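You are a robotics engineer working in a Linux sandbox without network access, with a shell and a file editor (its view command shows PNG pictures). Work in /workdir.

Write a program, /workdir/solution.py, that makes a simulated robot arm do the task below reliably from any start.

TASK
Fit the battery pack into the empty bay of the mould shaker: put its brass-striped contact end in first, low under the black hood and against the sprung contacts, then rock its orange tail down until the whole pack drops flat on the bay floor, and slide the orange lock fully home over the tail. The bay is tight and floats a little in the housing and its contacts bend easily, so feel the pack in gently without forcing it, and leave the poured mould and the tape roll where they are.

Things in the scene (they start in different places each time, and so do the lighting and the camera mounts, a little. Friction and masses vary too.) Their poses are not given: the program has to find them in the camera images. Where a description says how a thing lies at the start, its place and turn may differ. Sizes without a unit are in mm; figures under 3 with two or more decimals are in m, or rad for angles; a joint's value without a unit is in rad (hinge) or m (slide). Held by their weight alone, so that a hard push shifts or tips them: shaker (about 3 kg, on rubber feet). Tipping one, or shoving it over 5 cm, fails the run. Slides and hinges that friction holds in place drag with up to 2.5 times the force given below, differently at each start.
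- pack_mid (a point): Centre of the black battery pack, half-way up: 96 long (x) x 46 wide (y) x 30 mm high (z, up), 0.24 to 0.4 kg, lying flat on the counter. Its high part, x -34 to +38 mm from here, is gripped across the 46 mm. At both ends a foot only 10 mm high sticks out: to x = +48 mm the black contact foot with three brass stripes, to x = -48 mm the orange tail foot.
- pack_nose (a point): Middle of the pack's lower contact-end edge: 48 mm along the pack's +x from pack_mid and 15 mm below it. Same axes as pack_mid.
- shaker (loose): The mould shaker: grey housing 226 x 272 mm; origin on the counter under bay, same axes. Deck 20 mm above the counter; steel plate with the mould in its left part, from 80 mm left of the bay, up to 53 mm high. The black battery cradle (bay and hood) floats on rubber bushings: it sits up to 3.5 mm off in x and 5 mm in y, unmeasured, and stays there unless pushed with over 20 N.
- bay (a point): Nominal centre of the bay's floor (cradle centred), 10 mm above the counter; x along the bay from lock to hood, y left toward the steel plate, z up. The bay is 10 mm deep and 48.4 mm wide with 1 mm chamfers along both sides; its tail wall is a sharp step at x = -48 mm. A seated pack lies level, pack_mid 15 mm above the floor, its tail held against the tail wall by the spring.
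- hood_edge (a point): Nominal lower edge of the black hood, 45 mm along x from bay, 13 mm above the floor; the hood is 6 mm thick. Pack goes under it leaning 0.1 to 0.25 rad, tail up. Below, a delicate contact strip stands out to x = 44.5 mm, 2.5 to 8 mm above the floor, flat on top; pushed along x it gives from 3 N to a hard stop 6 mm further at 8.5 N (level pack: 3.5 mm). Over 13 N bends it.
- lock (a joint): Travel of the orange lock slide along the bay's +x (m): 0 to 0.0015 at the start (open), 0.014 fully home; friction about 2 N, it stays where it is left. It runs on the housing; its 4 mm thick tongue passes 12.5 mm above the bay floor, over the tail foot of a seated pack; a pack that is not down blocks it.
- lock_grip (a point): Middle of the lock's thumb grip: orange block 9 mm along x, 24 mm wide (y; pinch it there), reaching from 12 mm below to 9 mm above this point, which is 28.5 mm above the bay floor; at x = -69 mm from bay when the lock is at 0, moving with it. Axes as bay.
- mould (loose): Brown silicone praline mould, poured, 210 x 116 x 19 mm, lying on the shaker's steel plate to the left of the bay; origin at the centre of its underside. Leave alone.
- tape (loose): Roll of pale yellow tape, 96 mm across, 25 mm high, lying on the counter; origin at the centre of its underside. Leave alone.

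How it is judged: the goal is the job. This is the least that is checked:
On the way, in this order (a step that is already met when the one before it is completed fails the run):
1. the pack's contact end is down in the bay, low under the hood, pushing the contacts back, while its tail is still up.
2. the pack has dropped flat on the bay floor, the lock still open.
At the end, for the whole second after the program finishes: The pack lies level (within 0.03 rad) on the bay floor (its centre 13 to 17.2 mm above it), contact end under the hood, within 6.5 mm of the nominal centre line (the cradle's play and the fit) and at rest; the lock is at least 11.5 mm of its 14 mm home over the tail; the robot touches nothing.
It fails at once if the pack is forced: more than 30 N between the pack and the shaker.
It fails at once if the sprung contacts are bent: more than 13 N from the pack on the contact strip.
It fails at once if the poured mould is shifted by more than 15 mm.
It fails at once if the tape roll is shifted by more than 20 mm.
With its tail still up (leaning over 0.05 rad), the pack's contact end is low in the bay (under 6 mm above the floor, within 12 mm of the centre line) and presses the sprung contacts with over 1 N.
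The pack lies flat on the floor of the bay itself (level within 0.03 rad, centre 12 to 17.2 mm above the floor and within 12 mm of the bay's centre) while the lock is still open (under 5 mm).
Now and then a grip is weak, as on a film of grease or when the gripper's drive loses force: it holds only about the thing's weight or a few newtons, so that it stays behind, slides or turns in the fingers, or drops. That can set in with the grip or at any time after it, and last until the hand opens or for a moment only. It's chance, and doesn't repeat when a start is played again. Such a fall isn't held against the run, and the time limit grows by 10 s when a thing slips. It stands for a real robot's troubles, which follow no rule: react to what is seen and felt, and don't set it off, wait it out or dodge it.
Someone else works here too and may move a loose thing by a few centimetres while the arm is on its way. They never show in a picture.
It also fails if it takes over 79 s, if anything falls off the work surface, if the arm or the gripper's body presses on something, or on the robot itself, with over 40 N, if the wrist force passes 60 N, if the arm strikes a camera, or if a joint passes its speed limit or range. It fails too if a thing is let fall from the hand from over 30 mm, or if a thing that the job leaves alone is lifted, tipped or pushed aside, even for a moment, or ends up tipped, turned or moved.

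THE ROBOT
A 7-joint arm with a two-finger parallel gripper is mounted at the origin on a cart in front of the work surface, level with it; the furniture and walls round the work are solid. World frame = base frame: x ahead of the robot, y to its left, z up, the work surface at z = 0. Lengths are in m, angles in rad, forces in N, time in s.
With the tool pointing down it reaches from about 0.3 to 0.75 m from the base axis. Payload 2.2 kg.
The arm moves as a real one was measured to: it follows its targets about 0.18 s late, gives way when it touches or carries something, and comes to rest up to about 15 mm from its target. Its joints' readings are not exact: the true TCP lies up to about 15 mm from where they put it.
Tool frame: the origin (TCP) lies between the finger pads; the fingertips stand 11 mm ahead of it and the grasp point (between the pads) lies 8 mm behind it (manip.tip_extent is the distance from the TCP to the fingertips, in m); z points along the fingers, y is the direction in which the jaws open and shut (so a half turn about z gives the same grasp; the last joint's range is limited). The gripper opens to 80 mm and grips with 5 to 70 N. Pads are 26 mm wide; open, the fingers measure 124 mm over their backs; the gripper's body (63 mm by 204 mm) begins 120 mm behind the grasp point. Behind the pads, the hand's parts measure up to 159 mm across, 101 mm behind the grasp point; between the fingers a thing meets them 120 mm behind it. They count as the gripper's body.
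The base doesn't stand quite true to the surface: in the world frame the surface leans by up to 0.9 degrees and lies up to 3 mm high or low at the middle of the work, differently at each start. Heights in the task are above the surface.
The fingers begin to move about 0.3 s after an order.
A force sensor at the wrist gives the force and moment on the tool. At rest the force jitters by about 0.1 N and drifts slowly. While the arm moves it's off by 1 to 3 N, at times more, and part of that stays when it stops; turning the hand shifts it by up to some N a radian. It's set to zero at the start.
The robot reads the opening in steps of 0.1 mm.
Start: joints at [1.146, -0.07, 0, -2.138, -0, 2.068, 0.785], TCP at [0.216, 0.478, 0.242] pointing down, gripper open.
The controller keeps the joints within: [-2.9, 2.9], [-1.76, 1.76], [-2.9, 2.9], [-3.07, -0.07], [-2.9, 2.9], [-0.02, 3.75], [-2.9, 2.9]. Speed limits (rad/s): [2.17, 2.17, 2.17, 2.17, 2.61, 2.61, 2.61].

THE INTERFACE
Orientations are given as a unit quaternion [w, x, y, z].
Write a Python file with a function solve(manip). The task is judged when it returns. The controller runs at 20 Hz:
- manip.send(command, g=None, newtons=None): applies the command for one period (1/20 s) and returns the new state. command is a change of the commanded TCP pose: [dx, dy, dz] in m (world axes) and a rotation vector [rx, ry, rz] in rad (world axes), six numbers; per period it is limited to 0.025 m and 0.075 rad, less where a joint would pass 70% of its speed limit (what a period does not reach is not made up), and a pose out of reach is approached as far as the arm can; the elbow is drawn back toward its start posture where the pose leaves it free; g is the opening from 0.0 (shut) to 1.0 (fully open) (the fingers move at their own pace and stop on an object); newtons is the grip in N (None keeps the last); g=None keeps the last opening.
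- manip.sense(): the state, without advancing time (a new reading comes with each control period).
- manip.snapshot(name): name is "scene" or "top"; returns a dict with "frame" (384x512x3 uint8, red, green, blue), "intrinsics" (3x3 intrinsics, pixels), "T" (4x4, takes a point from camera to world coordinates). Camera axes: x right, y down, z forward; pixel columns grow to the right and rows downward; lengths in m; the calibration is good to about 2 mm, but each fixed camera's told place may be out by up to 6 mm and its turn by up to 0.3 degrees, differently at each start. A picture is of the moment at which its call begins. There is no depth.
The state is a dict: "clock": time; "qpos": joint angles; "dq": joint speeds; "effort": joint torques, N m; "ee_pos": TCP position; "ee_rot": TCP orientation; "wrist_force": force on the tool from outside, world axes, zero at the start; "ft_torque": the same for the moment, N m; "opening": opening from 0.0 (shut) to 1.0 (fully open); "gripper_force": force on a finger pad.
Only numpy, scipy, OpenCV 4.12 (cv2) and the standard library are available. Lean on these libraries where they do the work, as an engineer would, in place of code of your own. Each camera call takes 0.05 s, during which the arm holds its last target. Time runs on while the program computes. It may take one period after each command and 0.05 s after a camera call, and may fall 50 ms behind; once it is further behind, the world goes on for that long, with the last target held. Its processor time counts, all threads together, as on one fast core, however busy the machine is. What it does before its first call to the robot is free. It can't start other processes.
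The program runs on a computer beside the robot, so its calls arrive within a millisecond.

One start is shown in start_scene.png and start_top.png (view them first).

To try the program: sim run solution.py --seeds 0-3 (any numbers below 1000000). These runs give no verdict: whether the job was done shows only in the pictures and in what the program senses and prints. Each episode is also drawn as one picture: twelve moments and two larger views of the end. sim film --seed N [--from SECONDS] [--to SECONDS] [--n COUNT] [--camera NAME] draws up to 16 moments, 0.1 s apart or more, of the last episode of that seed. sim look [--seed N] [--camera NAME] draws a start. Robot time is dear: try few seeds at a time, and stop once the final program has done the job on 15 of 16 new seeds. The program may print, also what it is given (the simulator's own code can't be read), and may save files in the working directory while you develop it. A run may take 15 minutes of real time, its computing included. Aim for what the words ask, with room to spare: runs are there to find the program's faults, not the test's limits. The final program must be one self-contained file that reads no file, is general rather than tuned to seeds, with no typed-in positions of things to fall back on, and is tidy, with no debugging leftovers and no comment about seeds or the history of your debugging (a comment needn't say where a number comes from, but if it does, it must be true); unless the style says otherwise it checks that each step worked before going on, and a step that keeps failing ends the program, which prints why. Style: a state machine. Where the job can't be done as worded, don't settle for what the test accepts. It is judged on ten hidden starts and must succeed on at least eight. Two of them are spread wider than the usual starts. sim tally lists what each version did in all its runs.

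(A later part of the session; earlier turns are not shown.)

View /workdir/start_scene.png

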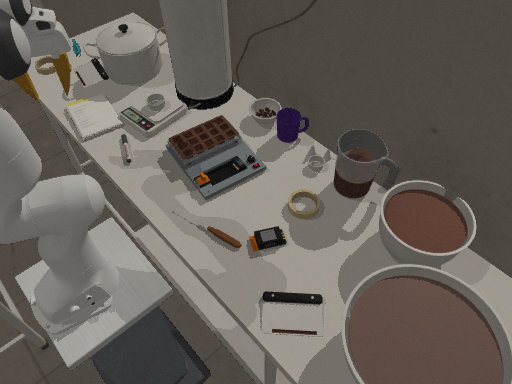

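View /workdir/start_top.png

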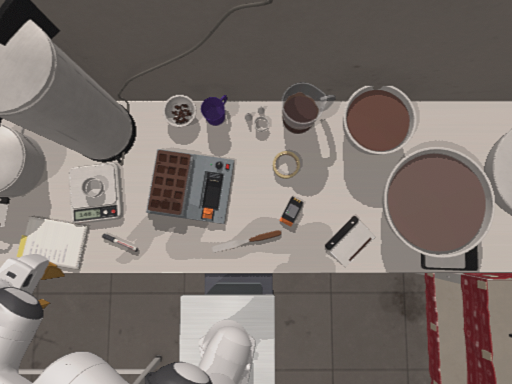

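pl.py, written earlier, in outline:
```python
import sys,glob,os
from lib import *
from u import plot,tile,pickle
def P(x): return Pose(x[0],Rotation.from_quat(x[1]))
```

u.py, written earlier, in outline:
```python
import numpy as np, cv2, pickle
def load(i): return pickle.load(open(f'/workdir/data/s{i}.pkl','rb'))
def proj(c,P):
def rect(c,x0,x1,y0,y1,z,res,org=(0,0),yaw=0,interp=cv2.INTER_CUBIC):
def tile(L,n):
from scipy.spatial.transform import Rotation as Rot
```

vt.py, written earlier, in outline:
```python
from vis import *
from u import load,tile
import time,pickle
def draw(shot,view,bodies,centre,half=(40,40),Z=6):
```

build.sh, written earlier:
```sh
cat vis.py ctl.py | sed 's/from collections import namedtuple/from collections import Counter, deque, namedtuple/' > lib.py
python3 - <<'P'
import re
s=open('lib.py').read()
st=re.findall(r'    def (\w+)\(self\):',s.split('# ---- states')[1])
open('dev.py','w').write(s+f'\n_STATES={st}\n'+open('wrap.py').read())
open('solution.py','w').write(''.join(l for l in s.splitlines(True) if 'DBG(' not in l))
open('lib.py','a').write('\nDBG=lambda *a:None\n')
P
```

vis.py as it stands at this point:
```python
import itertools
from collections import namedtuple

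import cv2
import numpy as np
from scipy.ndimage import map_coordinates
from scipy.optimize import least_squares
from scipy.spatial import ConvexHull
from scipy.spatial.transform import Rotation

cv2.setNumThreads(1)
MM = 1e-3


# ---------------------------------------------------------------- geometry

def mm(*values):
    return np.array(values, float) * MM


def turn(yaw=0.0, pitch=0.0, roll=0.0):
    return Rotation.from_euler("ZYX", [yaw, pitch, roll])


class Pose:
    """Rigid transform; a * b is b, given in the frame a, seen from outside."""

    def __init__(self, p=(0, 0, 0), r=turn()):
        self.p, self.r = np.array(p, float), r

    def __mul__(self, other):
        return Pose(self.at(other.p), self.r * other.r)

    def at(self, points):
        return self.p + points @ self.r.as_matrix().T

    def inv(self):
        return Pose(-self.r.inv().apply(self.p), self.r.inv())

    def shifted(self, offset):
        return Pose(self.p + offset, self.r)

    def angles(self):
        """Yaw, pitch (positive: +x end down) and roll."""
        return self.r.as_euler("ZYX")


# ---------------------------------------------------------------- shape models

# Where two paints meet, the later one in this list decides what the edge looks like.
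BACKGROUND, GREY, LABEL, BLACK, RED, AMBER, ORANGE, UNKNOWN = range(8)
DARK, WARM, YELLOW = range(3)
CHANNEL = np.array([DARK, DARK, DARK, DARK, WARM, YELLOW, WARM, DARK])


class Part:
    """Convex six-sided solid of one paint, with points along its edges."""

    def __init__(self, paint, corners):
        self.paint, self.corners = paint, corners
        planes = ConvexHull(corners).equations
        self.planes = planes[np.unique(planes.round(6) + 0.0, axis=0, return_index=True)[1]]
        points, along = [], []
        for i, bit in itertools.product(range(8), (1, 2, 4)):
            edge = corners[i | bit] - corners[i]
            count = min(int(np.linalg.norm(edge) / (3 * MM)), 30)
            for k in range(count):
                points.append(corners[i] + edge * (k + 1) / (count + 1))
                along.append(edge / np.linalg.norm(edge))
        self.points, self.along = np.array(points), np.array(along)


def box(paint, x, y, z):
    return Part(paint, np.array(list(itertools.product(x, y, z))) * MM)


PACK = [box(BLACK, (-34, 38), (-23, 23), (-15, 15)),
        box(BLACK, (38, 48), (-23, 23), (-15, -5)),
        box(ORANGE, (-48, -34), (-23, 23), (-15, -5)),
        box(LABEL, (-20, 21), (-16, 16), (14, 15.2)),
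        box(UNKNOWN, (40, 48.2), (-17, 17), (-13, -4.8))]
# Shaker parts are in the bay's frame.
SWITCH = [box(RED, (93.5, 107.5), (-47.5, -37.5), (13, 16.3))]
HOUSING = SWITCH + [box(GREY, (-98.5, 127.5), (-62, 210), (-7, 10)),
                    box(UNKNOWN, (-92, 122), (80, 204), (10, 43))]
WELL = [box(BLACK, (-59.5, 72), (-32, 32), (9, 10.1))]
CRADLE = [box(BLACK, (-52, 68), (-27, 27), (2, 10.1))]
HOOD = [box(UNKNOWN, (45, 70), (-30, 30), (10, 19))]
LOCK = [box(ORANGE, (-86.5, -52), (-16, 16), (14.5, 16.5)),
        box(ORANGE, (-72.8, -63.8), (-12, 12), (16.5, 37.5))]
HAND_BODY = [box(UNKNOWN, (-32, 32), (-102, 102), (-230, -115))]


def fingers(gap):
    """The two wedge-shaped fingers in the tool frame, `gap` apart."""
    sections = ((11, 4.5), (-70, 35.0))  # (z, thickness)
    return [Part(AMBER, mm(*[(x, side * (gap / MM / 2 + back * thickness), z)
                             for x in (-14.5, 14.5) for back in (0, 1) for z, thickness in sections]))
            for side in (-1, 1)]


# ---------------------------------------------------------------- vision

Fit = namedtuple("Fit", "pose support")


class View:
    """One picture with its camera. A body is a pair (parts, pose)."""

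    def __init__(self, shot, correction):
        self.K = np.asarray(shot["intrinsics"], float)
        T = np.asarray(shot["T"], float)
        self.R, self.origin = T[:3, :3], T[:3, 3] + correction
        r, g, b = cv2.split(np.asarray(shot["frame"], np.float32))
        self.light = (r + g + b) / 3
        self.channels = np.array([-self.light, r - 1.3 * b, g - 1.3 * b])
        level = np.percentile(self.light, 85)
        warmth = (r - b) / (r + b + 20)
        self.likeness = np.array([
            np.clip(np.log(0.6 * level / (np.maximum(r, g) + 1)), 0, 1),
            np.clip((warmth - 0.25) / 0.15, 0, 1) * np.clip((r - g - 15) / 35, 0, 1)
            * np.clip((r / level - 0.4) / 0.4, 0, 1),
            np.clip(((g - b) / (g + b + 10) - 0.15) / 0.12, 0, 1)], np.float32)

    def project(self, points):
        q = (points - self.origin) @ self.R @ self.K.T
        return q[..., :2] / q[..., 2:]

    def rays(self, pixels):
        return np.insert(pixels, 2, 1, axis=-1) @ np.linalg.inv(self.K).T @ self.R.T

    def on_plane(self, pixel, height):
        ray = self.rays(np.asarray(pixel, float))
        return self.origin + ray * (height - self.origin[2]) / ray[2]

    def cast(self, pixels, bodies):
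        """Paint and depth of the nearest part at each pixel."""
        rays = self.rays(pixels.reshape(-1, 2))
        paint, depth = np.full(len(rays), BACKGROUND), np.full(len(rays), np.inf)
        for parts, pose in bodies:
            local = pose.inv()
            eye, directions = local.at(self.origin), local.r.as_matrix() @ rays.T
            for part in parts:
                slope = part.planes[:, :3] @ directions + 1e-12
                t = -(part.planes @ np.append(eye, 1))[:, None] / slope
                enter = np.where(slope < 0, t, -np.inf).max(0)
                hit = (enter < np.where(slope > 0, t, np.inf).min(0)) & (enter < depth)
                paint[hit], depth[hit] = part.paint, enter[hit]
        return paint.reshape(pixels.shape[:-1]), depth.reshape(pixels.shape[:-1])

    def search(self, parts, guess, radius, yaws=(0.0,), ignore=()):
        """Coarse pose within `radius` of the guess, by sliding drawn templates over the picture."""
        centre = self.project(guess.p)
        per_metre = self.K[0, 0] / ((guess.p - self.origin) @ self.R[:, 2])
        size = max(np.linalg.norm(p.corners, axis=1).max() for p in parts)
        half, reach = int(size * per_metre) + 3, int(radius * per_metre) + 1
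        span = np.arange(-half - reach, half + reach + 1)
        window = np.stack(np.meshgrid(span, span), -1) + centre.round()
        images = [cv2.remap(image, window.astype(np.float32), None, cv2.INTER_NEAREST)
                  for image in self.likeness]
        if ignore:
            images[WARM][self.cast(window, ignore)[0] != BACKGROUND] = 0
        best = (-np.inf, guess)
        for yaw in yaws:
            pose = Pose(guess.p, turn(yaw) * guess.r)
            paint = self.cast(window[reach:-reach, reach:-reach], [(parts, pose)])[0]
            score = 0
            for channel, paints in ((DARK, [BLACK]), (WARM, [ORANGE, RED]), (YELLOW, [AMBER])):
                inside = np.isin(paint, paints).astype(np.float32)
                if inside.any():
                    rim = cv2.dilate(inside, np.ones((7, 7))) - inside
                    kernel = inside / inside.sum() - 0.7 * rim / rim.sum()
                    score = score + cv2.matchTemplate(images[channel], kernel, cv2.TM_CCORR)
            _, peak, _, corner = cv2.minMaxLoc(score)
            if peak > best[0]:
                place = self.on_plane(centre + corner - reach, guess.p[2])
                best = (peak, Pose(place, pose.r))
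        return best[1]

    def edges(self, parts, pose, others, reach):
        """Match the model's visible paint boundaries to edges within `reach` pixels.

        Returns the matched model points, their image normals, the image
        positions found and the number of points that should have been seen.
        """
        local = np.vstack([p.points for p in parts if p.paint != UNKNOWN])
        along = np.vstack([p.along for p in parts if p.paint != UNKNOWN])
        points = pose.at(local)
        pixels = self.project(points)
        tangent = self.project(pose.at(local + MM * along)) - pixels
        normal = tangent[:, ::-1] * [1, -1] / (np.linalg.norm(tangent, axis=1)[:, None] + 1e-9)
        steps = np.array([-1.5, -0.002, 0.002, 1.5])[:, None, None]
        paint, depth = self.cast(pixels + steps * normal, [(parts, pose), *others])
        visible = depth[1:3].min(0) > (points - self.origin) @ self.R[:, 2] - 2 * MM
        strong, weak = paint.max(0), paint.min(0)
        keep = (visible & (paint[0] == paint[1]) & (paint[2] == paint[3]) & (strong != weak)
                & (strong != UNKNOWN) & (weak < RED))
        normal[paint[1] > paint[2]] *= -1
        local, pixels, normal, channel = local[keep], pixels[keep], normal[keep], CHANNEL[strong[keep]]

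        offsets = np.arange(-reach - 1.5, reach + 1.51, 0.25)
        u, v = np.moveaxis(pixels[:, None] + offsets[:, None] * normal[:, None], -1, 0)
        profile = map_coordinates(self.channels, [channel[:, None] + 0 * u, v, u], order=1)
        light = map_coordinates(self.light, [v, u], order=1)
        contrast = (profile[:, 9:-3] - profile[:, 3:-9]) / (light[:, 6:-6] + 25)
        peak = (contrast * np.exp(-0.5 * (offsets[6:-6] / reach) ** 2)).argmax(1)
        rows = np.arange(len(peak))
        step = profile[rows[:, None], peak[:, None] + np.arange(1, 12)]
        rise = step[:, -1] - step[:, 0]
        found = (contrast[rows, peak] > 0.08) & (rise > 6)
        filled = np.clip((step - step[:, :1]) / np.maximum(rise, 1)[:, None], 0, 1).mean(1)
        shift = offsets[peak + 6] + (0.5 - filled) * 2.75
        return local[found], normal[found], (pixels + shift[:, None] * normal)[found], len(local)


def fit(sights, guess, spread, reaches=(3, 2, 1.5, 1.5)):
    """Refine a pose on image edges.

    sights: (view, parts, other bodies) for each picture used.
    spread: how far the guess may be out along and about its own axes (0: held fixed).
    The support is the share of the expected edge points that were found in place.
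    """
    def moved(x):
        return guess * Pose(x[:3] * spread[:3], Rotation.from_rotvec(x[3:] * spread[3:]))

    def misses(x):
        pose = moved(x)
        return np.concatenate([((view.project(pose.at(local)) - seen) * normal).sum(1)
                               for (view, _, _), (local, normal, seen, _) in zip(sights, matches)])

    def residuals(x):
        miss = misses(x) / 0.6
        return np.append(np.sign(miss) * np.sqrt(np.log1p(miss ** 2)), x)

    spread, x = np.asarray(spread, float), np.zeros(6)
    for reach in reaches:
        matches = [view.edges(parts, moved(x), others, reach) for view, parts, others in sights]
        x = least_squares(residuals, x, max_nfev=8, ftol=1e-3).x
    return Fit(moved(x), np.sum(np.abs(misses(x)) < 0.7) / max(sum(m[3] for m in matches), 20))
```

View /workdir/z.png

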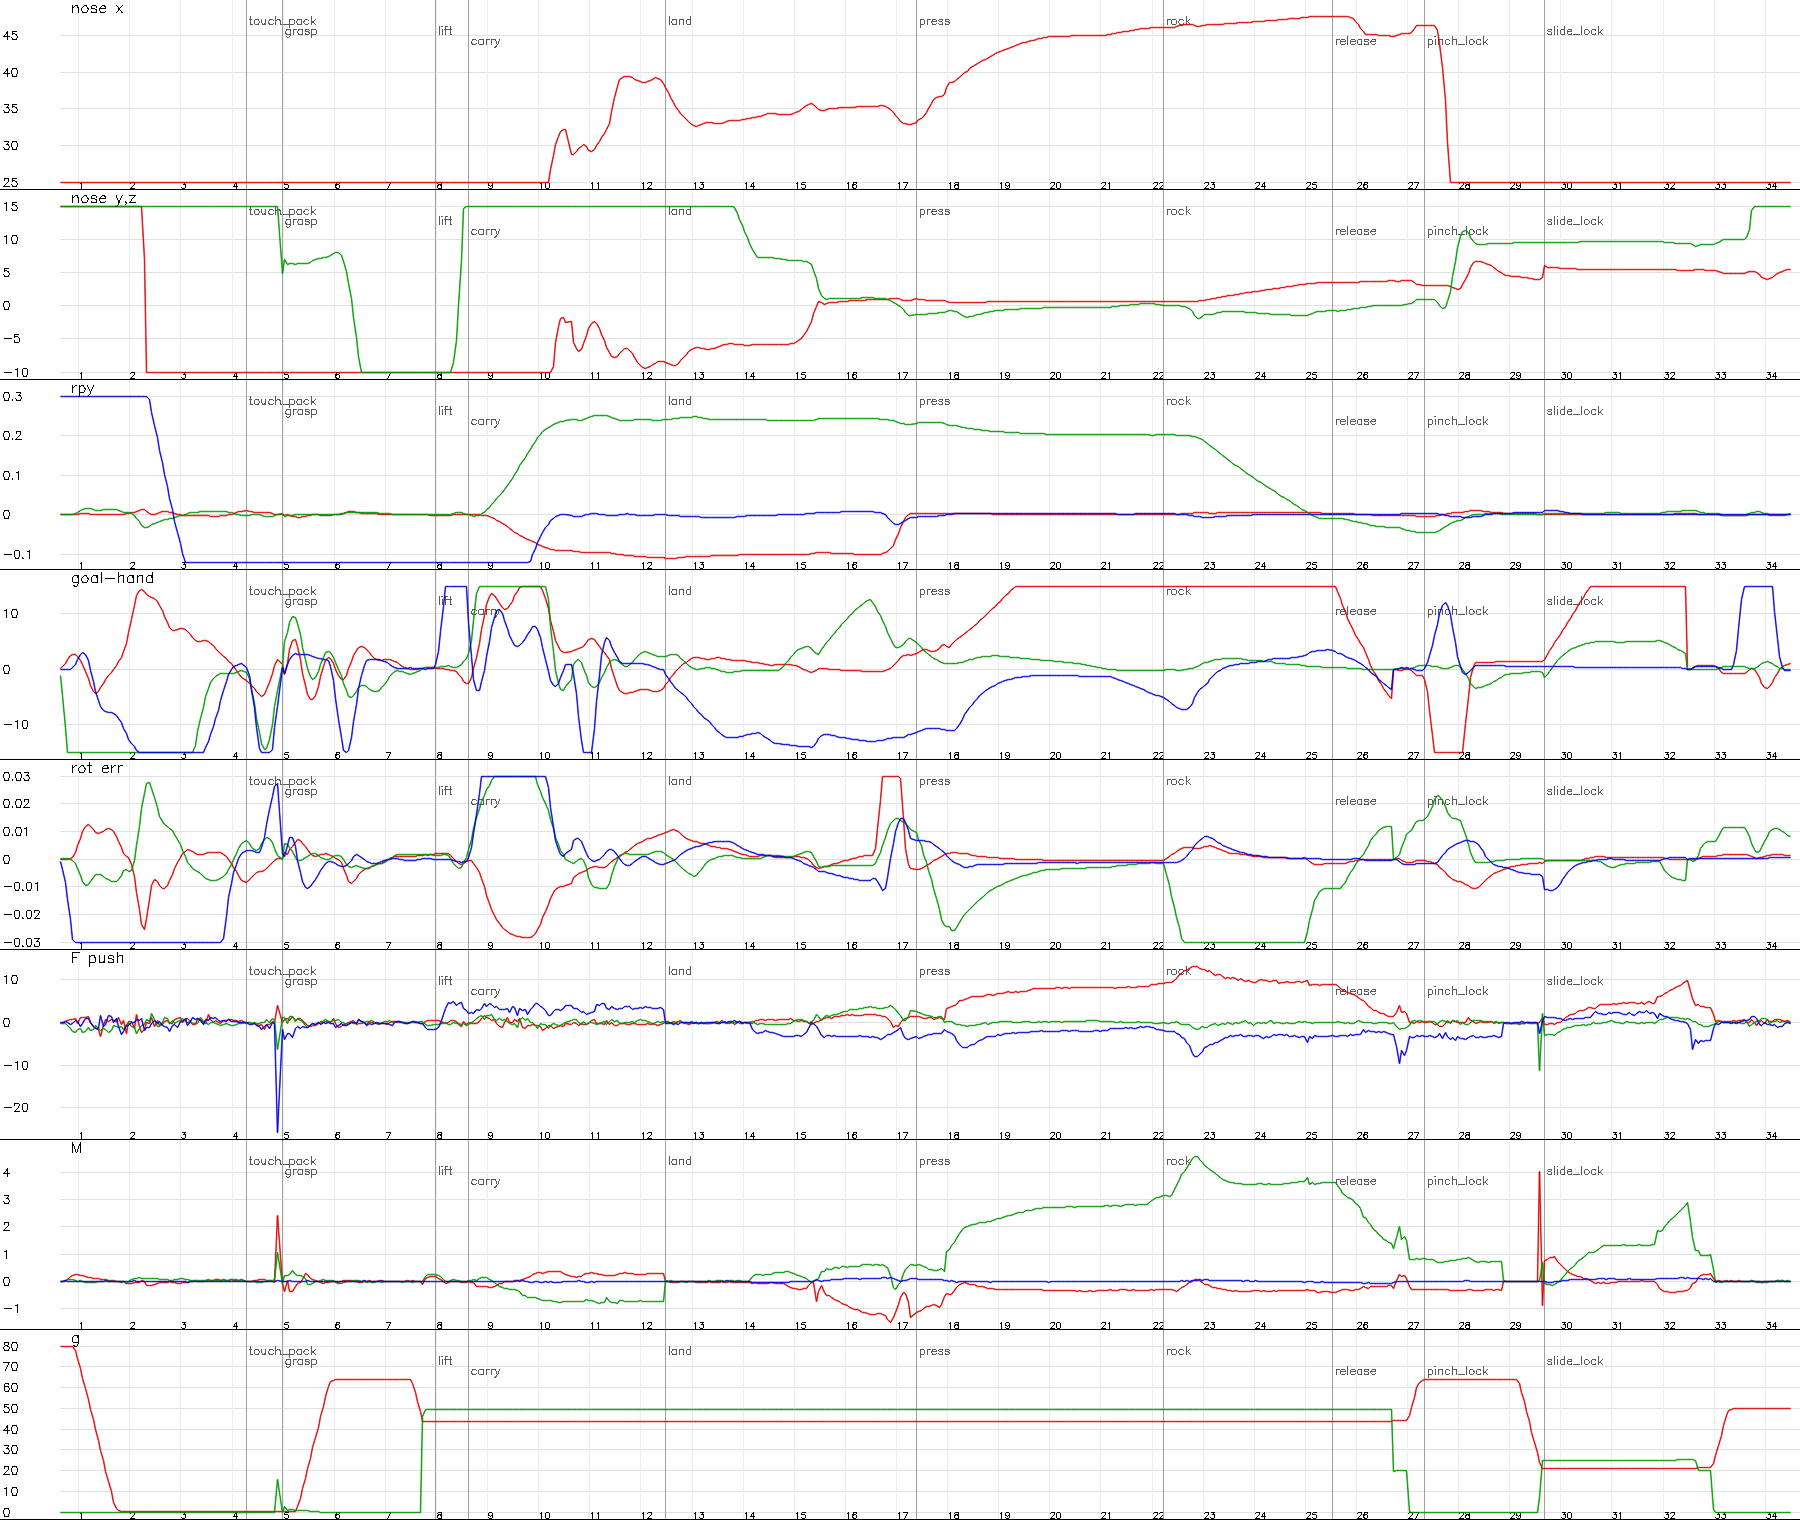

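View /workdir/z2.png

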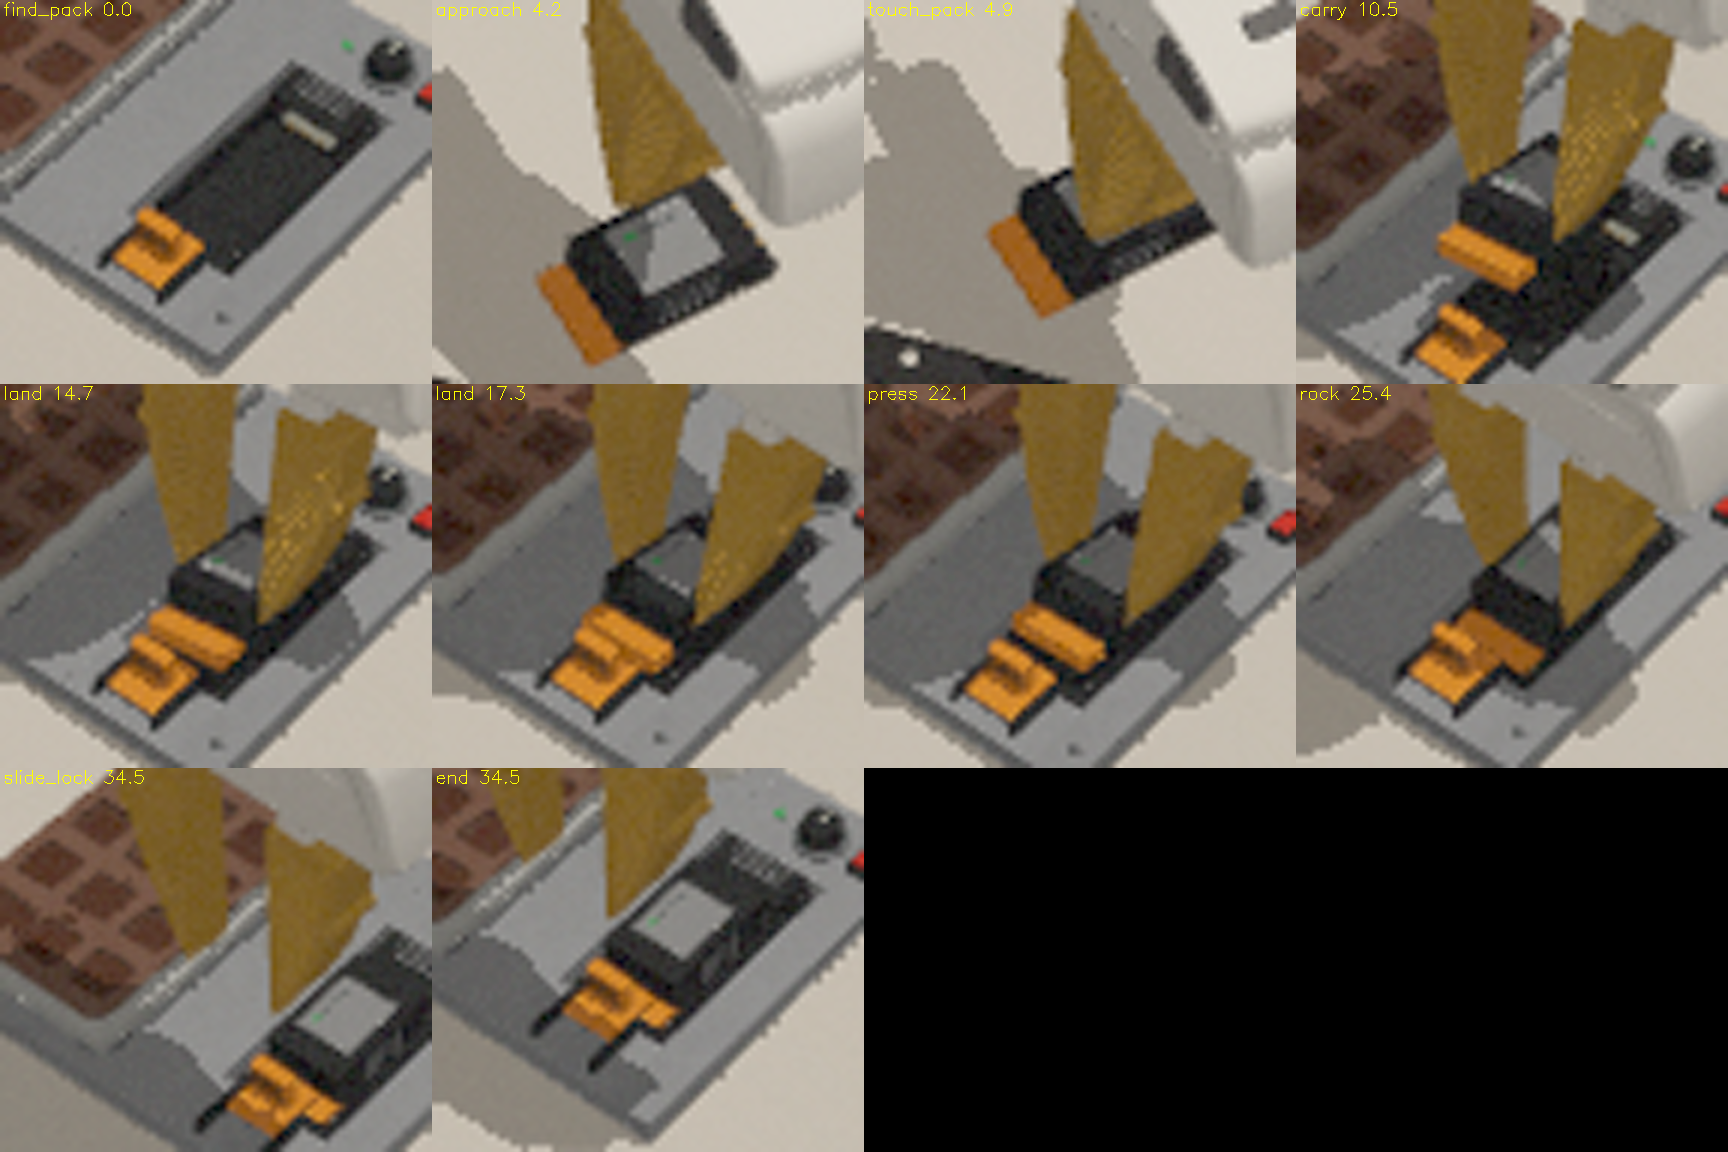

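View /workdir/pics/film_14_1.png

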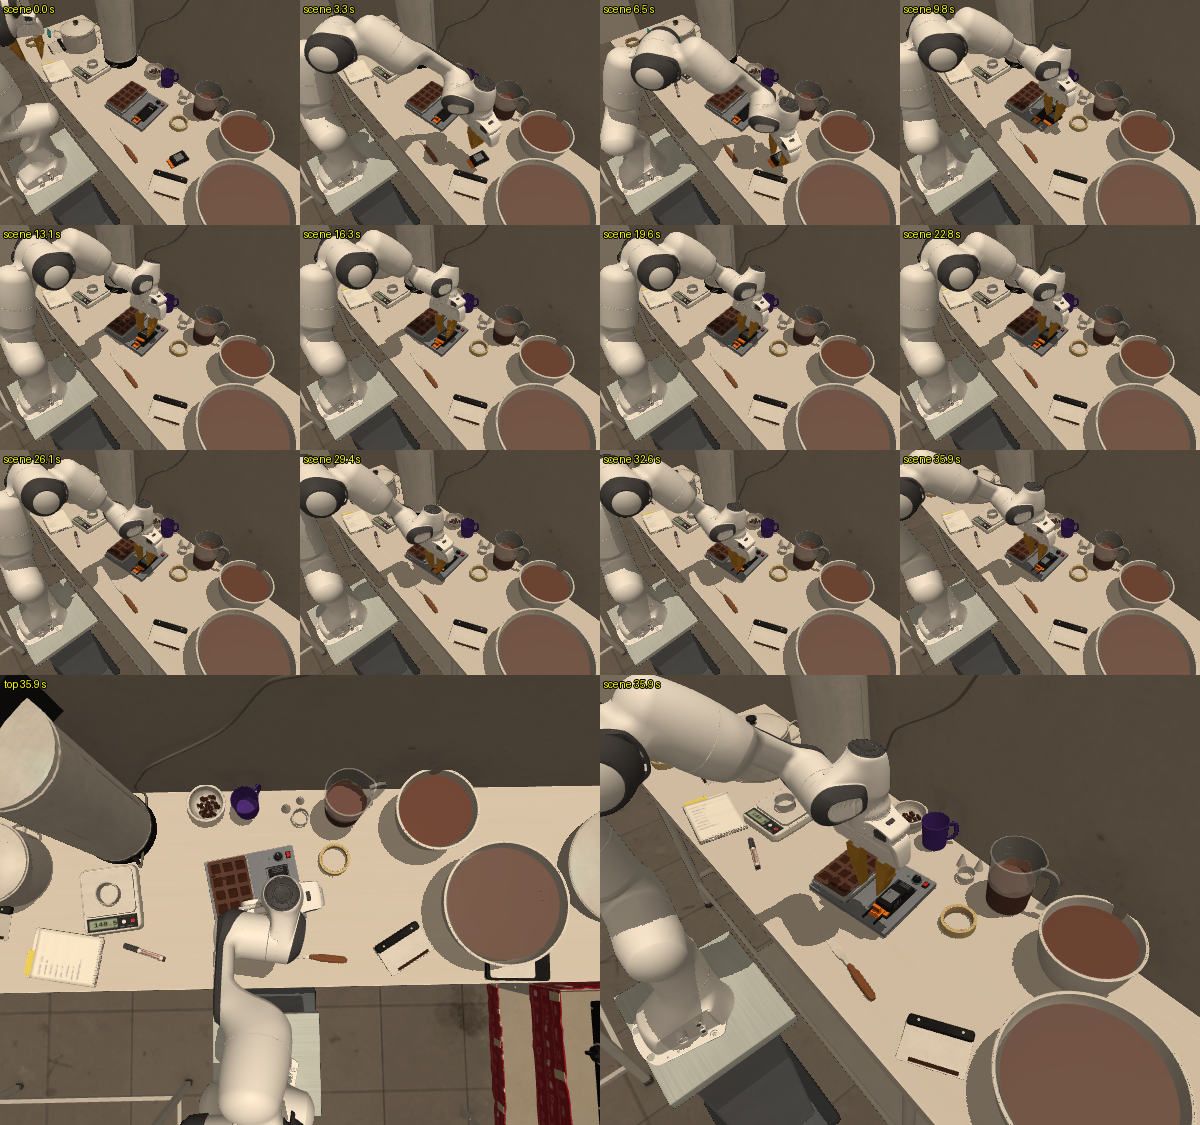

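```bash
cd /workdir; cat > t5.py <<'E'
from pl import *
from u import q2R
DH=[(0,.333,0),(0,0,-np.pi/2),(0,.316,np.pi/2),(.0825,0,np.pi/2),(-.0825,.384,-np.pi/2),(0,0,np.pi/2),(.088,0,np.pi/2)]
def fk(q):
    T=np.eye(4);o=[];z=[]
    for (a,d,al),th in zip(DH,q):
        c,s,ca,sa=np.cos(th),np.sin(th),np.cos(al),np.sin(al)
        T=T@np.array([[c,-s,0,a],[s*ca,c*ca,-sa,-d*sa],[s*sa,c*sa,ca,d*ca],[0,0,0,1]]);o.append(T[:3,3]);z.append(T[:3,2])
    return T,np.array(o),np.array(z)
def jac(q,p):
    T,o,z=fk(q);return np.vstack([np.cross(z,p-o).T,z.T])
if __name__=='__main__':
  log,_=get();l=log[0];T,_,_=fk(l['qpos']);print(T[:3,:3].T@(l['ee_pos']-T[:3,3]))
  A=lambda k:np.array([l[k] for l in log])
  E=np.array([np.linalg.pinv(jac(l['qpos'],l['ee_pos']))@between(P(l['hand']),P(l['cmd'])) for l in log]);dq=A('dq')
  plot(A('clock'),[(f'j{j+1} err, dq*.18',np.clip(np.c_[E[:,j],dq[:,j]*.18],-.05,.05)) for j in range(7)],list(A('tag')))
  # moment model
  sel=[l for l in log if 8.8<l['clock']<24 ];rows=[];y=[]
  for l in sel:
    H=P(l['hand']);R=H.r.as_matrix();F=l['wrist_force']-[0,0,-3.3];nose=(H*P(l['held'])*NOSE).p-H.p
    c=l['clock']>15.6
    if 14<l['clock']<17.5: continue
    rows.append(np.c_[np.cross(R[:,2],F)*c,np.cross(R.T,[0,0,-1]).T,np.eye(3)]);y.append(l['ft_torque']-np.cross(nose,F)*c)
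  M=np.vstack(rows);y=np.concatenate(y);x=np.linalg.lstsq(M,y,rcond=None)[0];print(x,(M@x-y).std())
E
python3 t5.py
```

View /workdir/z.png

```text
[-4.35806105e-16 -4.37298889e-16  3.01300000e-01]
[ 2.86459295e-01 -1.79789484e-01  3.29668553e-02  3.40685584e+00
 -9.70918295e-02  2.69829772e-01 -2.28286500e-03] 0.04904220786490298
```

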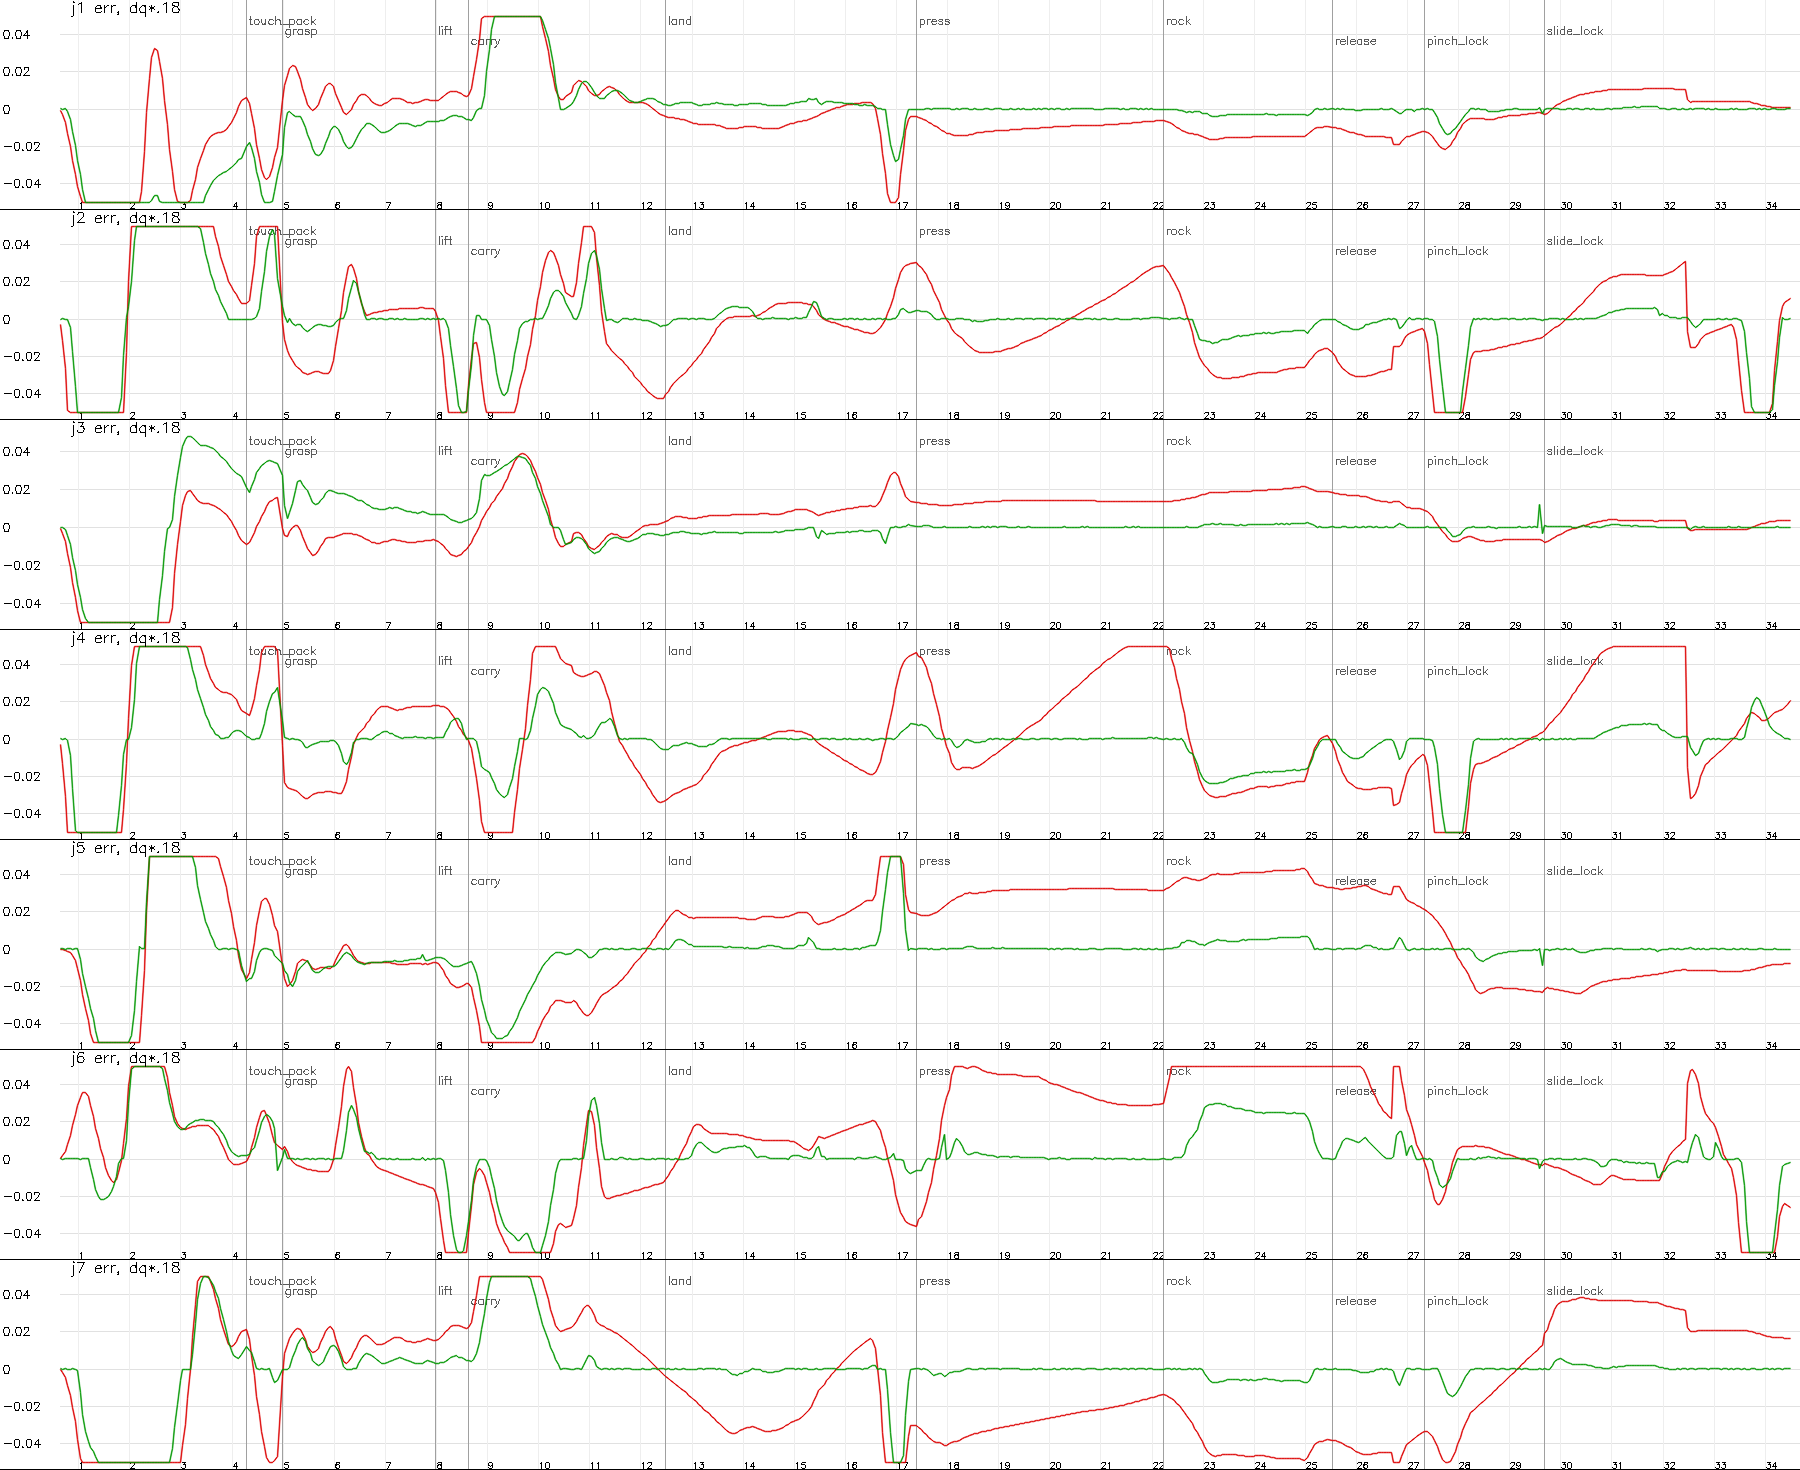

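```bash
cd /workdir; python3 - <<'E'
s=open('vis.py').read()
s=s.replace("HAND_BODY =","""WALLS = [box(BLACK, (-59.5, 72), (-32, 32), (-2, 0)),
         box(BLACK, (-59.5, 72), (-32, -24.2), (0, 10)),
         box(BLACK, (-59.5, 72), (24.2, 32), (0, 10)),
         box(BLACK, (-59.5, -48), (-32, 32), (0, 10)),
         box(BLACK, (45, 72), (-27, 27), (0, 19))]
HAND_BODY =""")
open('vis.py','w').write(s)
E
sh build.sh; cat > t6.py <<'E'
from pl import *
from vt import draw
log,snaps=get(sys.argv[1] if len(sys.argv)>1 else None);L=[]
for s in snaps[3:-1]:
    if s['name']!='scene' or s['tag']=='find_pack': continue
    v=View(s['shot'],s['corr']);H=P(s['hand']);g=s['s']['opening']*.08;bay=P(s['bay'])
    held=s['tag'] in('carry','land','press','rock')
    pk=H*P(s['held']) if held else P(s['pack']) if 'lock' not in s['tag'] else bay*Pose(mm(0,0,15))
    oth=[(LOCK+WALLS,bay)]
    f=fit([(v,fingers(g)+HAND_BODY,[(PACK,pk)]*held+oth)],v.search(fingers(g),H,.03),[.006,.006,0,0,0,0]);d=f.pose.p-H.p
    q=fit([(v,PACK,[(fingers(g)+HAND_BODY,f.pose)]+oth)],pk.shifted(d*held),[.005,.005,0,0,.1,0])
    print(s['tag'],(d*1e3).round(1),round(f.support,2),((q.pose.p-pk.p)*1e3).round(1),(pk.inv()*q.pose).angles().round(3),round(q.support,2))
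    L.append(draw(s['shot'],v,[(fingers(g)+HAND_BODY,f.pose),(PACK,q.pose)]+oth,H.p+[0,0,.01],(30,32),8))
cv2.imwrite('z.png',tile(L,4))
E
python3 t6.py
```

View /workdir/z.png

```text
approach [-6.6  9.9  0. ] 1.0 [ 0.6 -0.1  0. ] [ 0.    -0.014 -0.   ] 0.99
touch_pack [ -6.3 -10.9  -0. ] 1.0 [ 0.3 -0.2  0. ] [ 0.    -0.012  0.   ] 0.99
carry [-3.6  0.6  0.5] 0.64 [ 1.7  1.3 -0.8] [ 0.     0.001 -0.   ] 0.96
land [-0.7 -1.3  0.3] 0.63 [ 5.3 -0.2 -1.1] [-0.    -0.013  0.   ] 1.0
land [-0.9 -1.9  0.3] 0.69 [ 5.6  0.1 -1.3] [ 0.    -0.008 -0.   ] 1.0
press [-0.2 -0.6  0.1] 0.68 [ 4.6  0.3 -0.9] [-0.     0.012 -0.   ] 1.0
rock [-0.1 -2.3 -0.1] 0.79 [ 4.  -1.7 -0. ] [ 0.    -0.002 -0.   ] 1.0
slide_lock [ 1.5 -0.5  0. ] 0.81 [ 0.1 -3.   0. ] [0.    0.046 0.   ] 0.91
```

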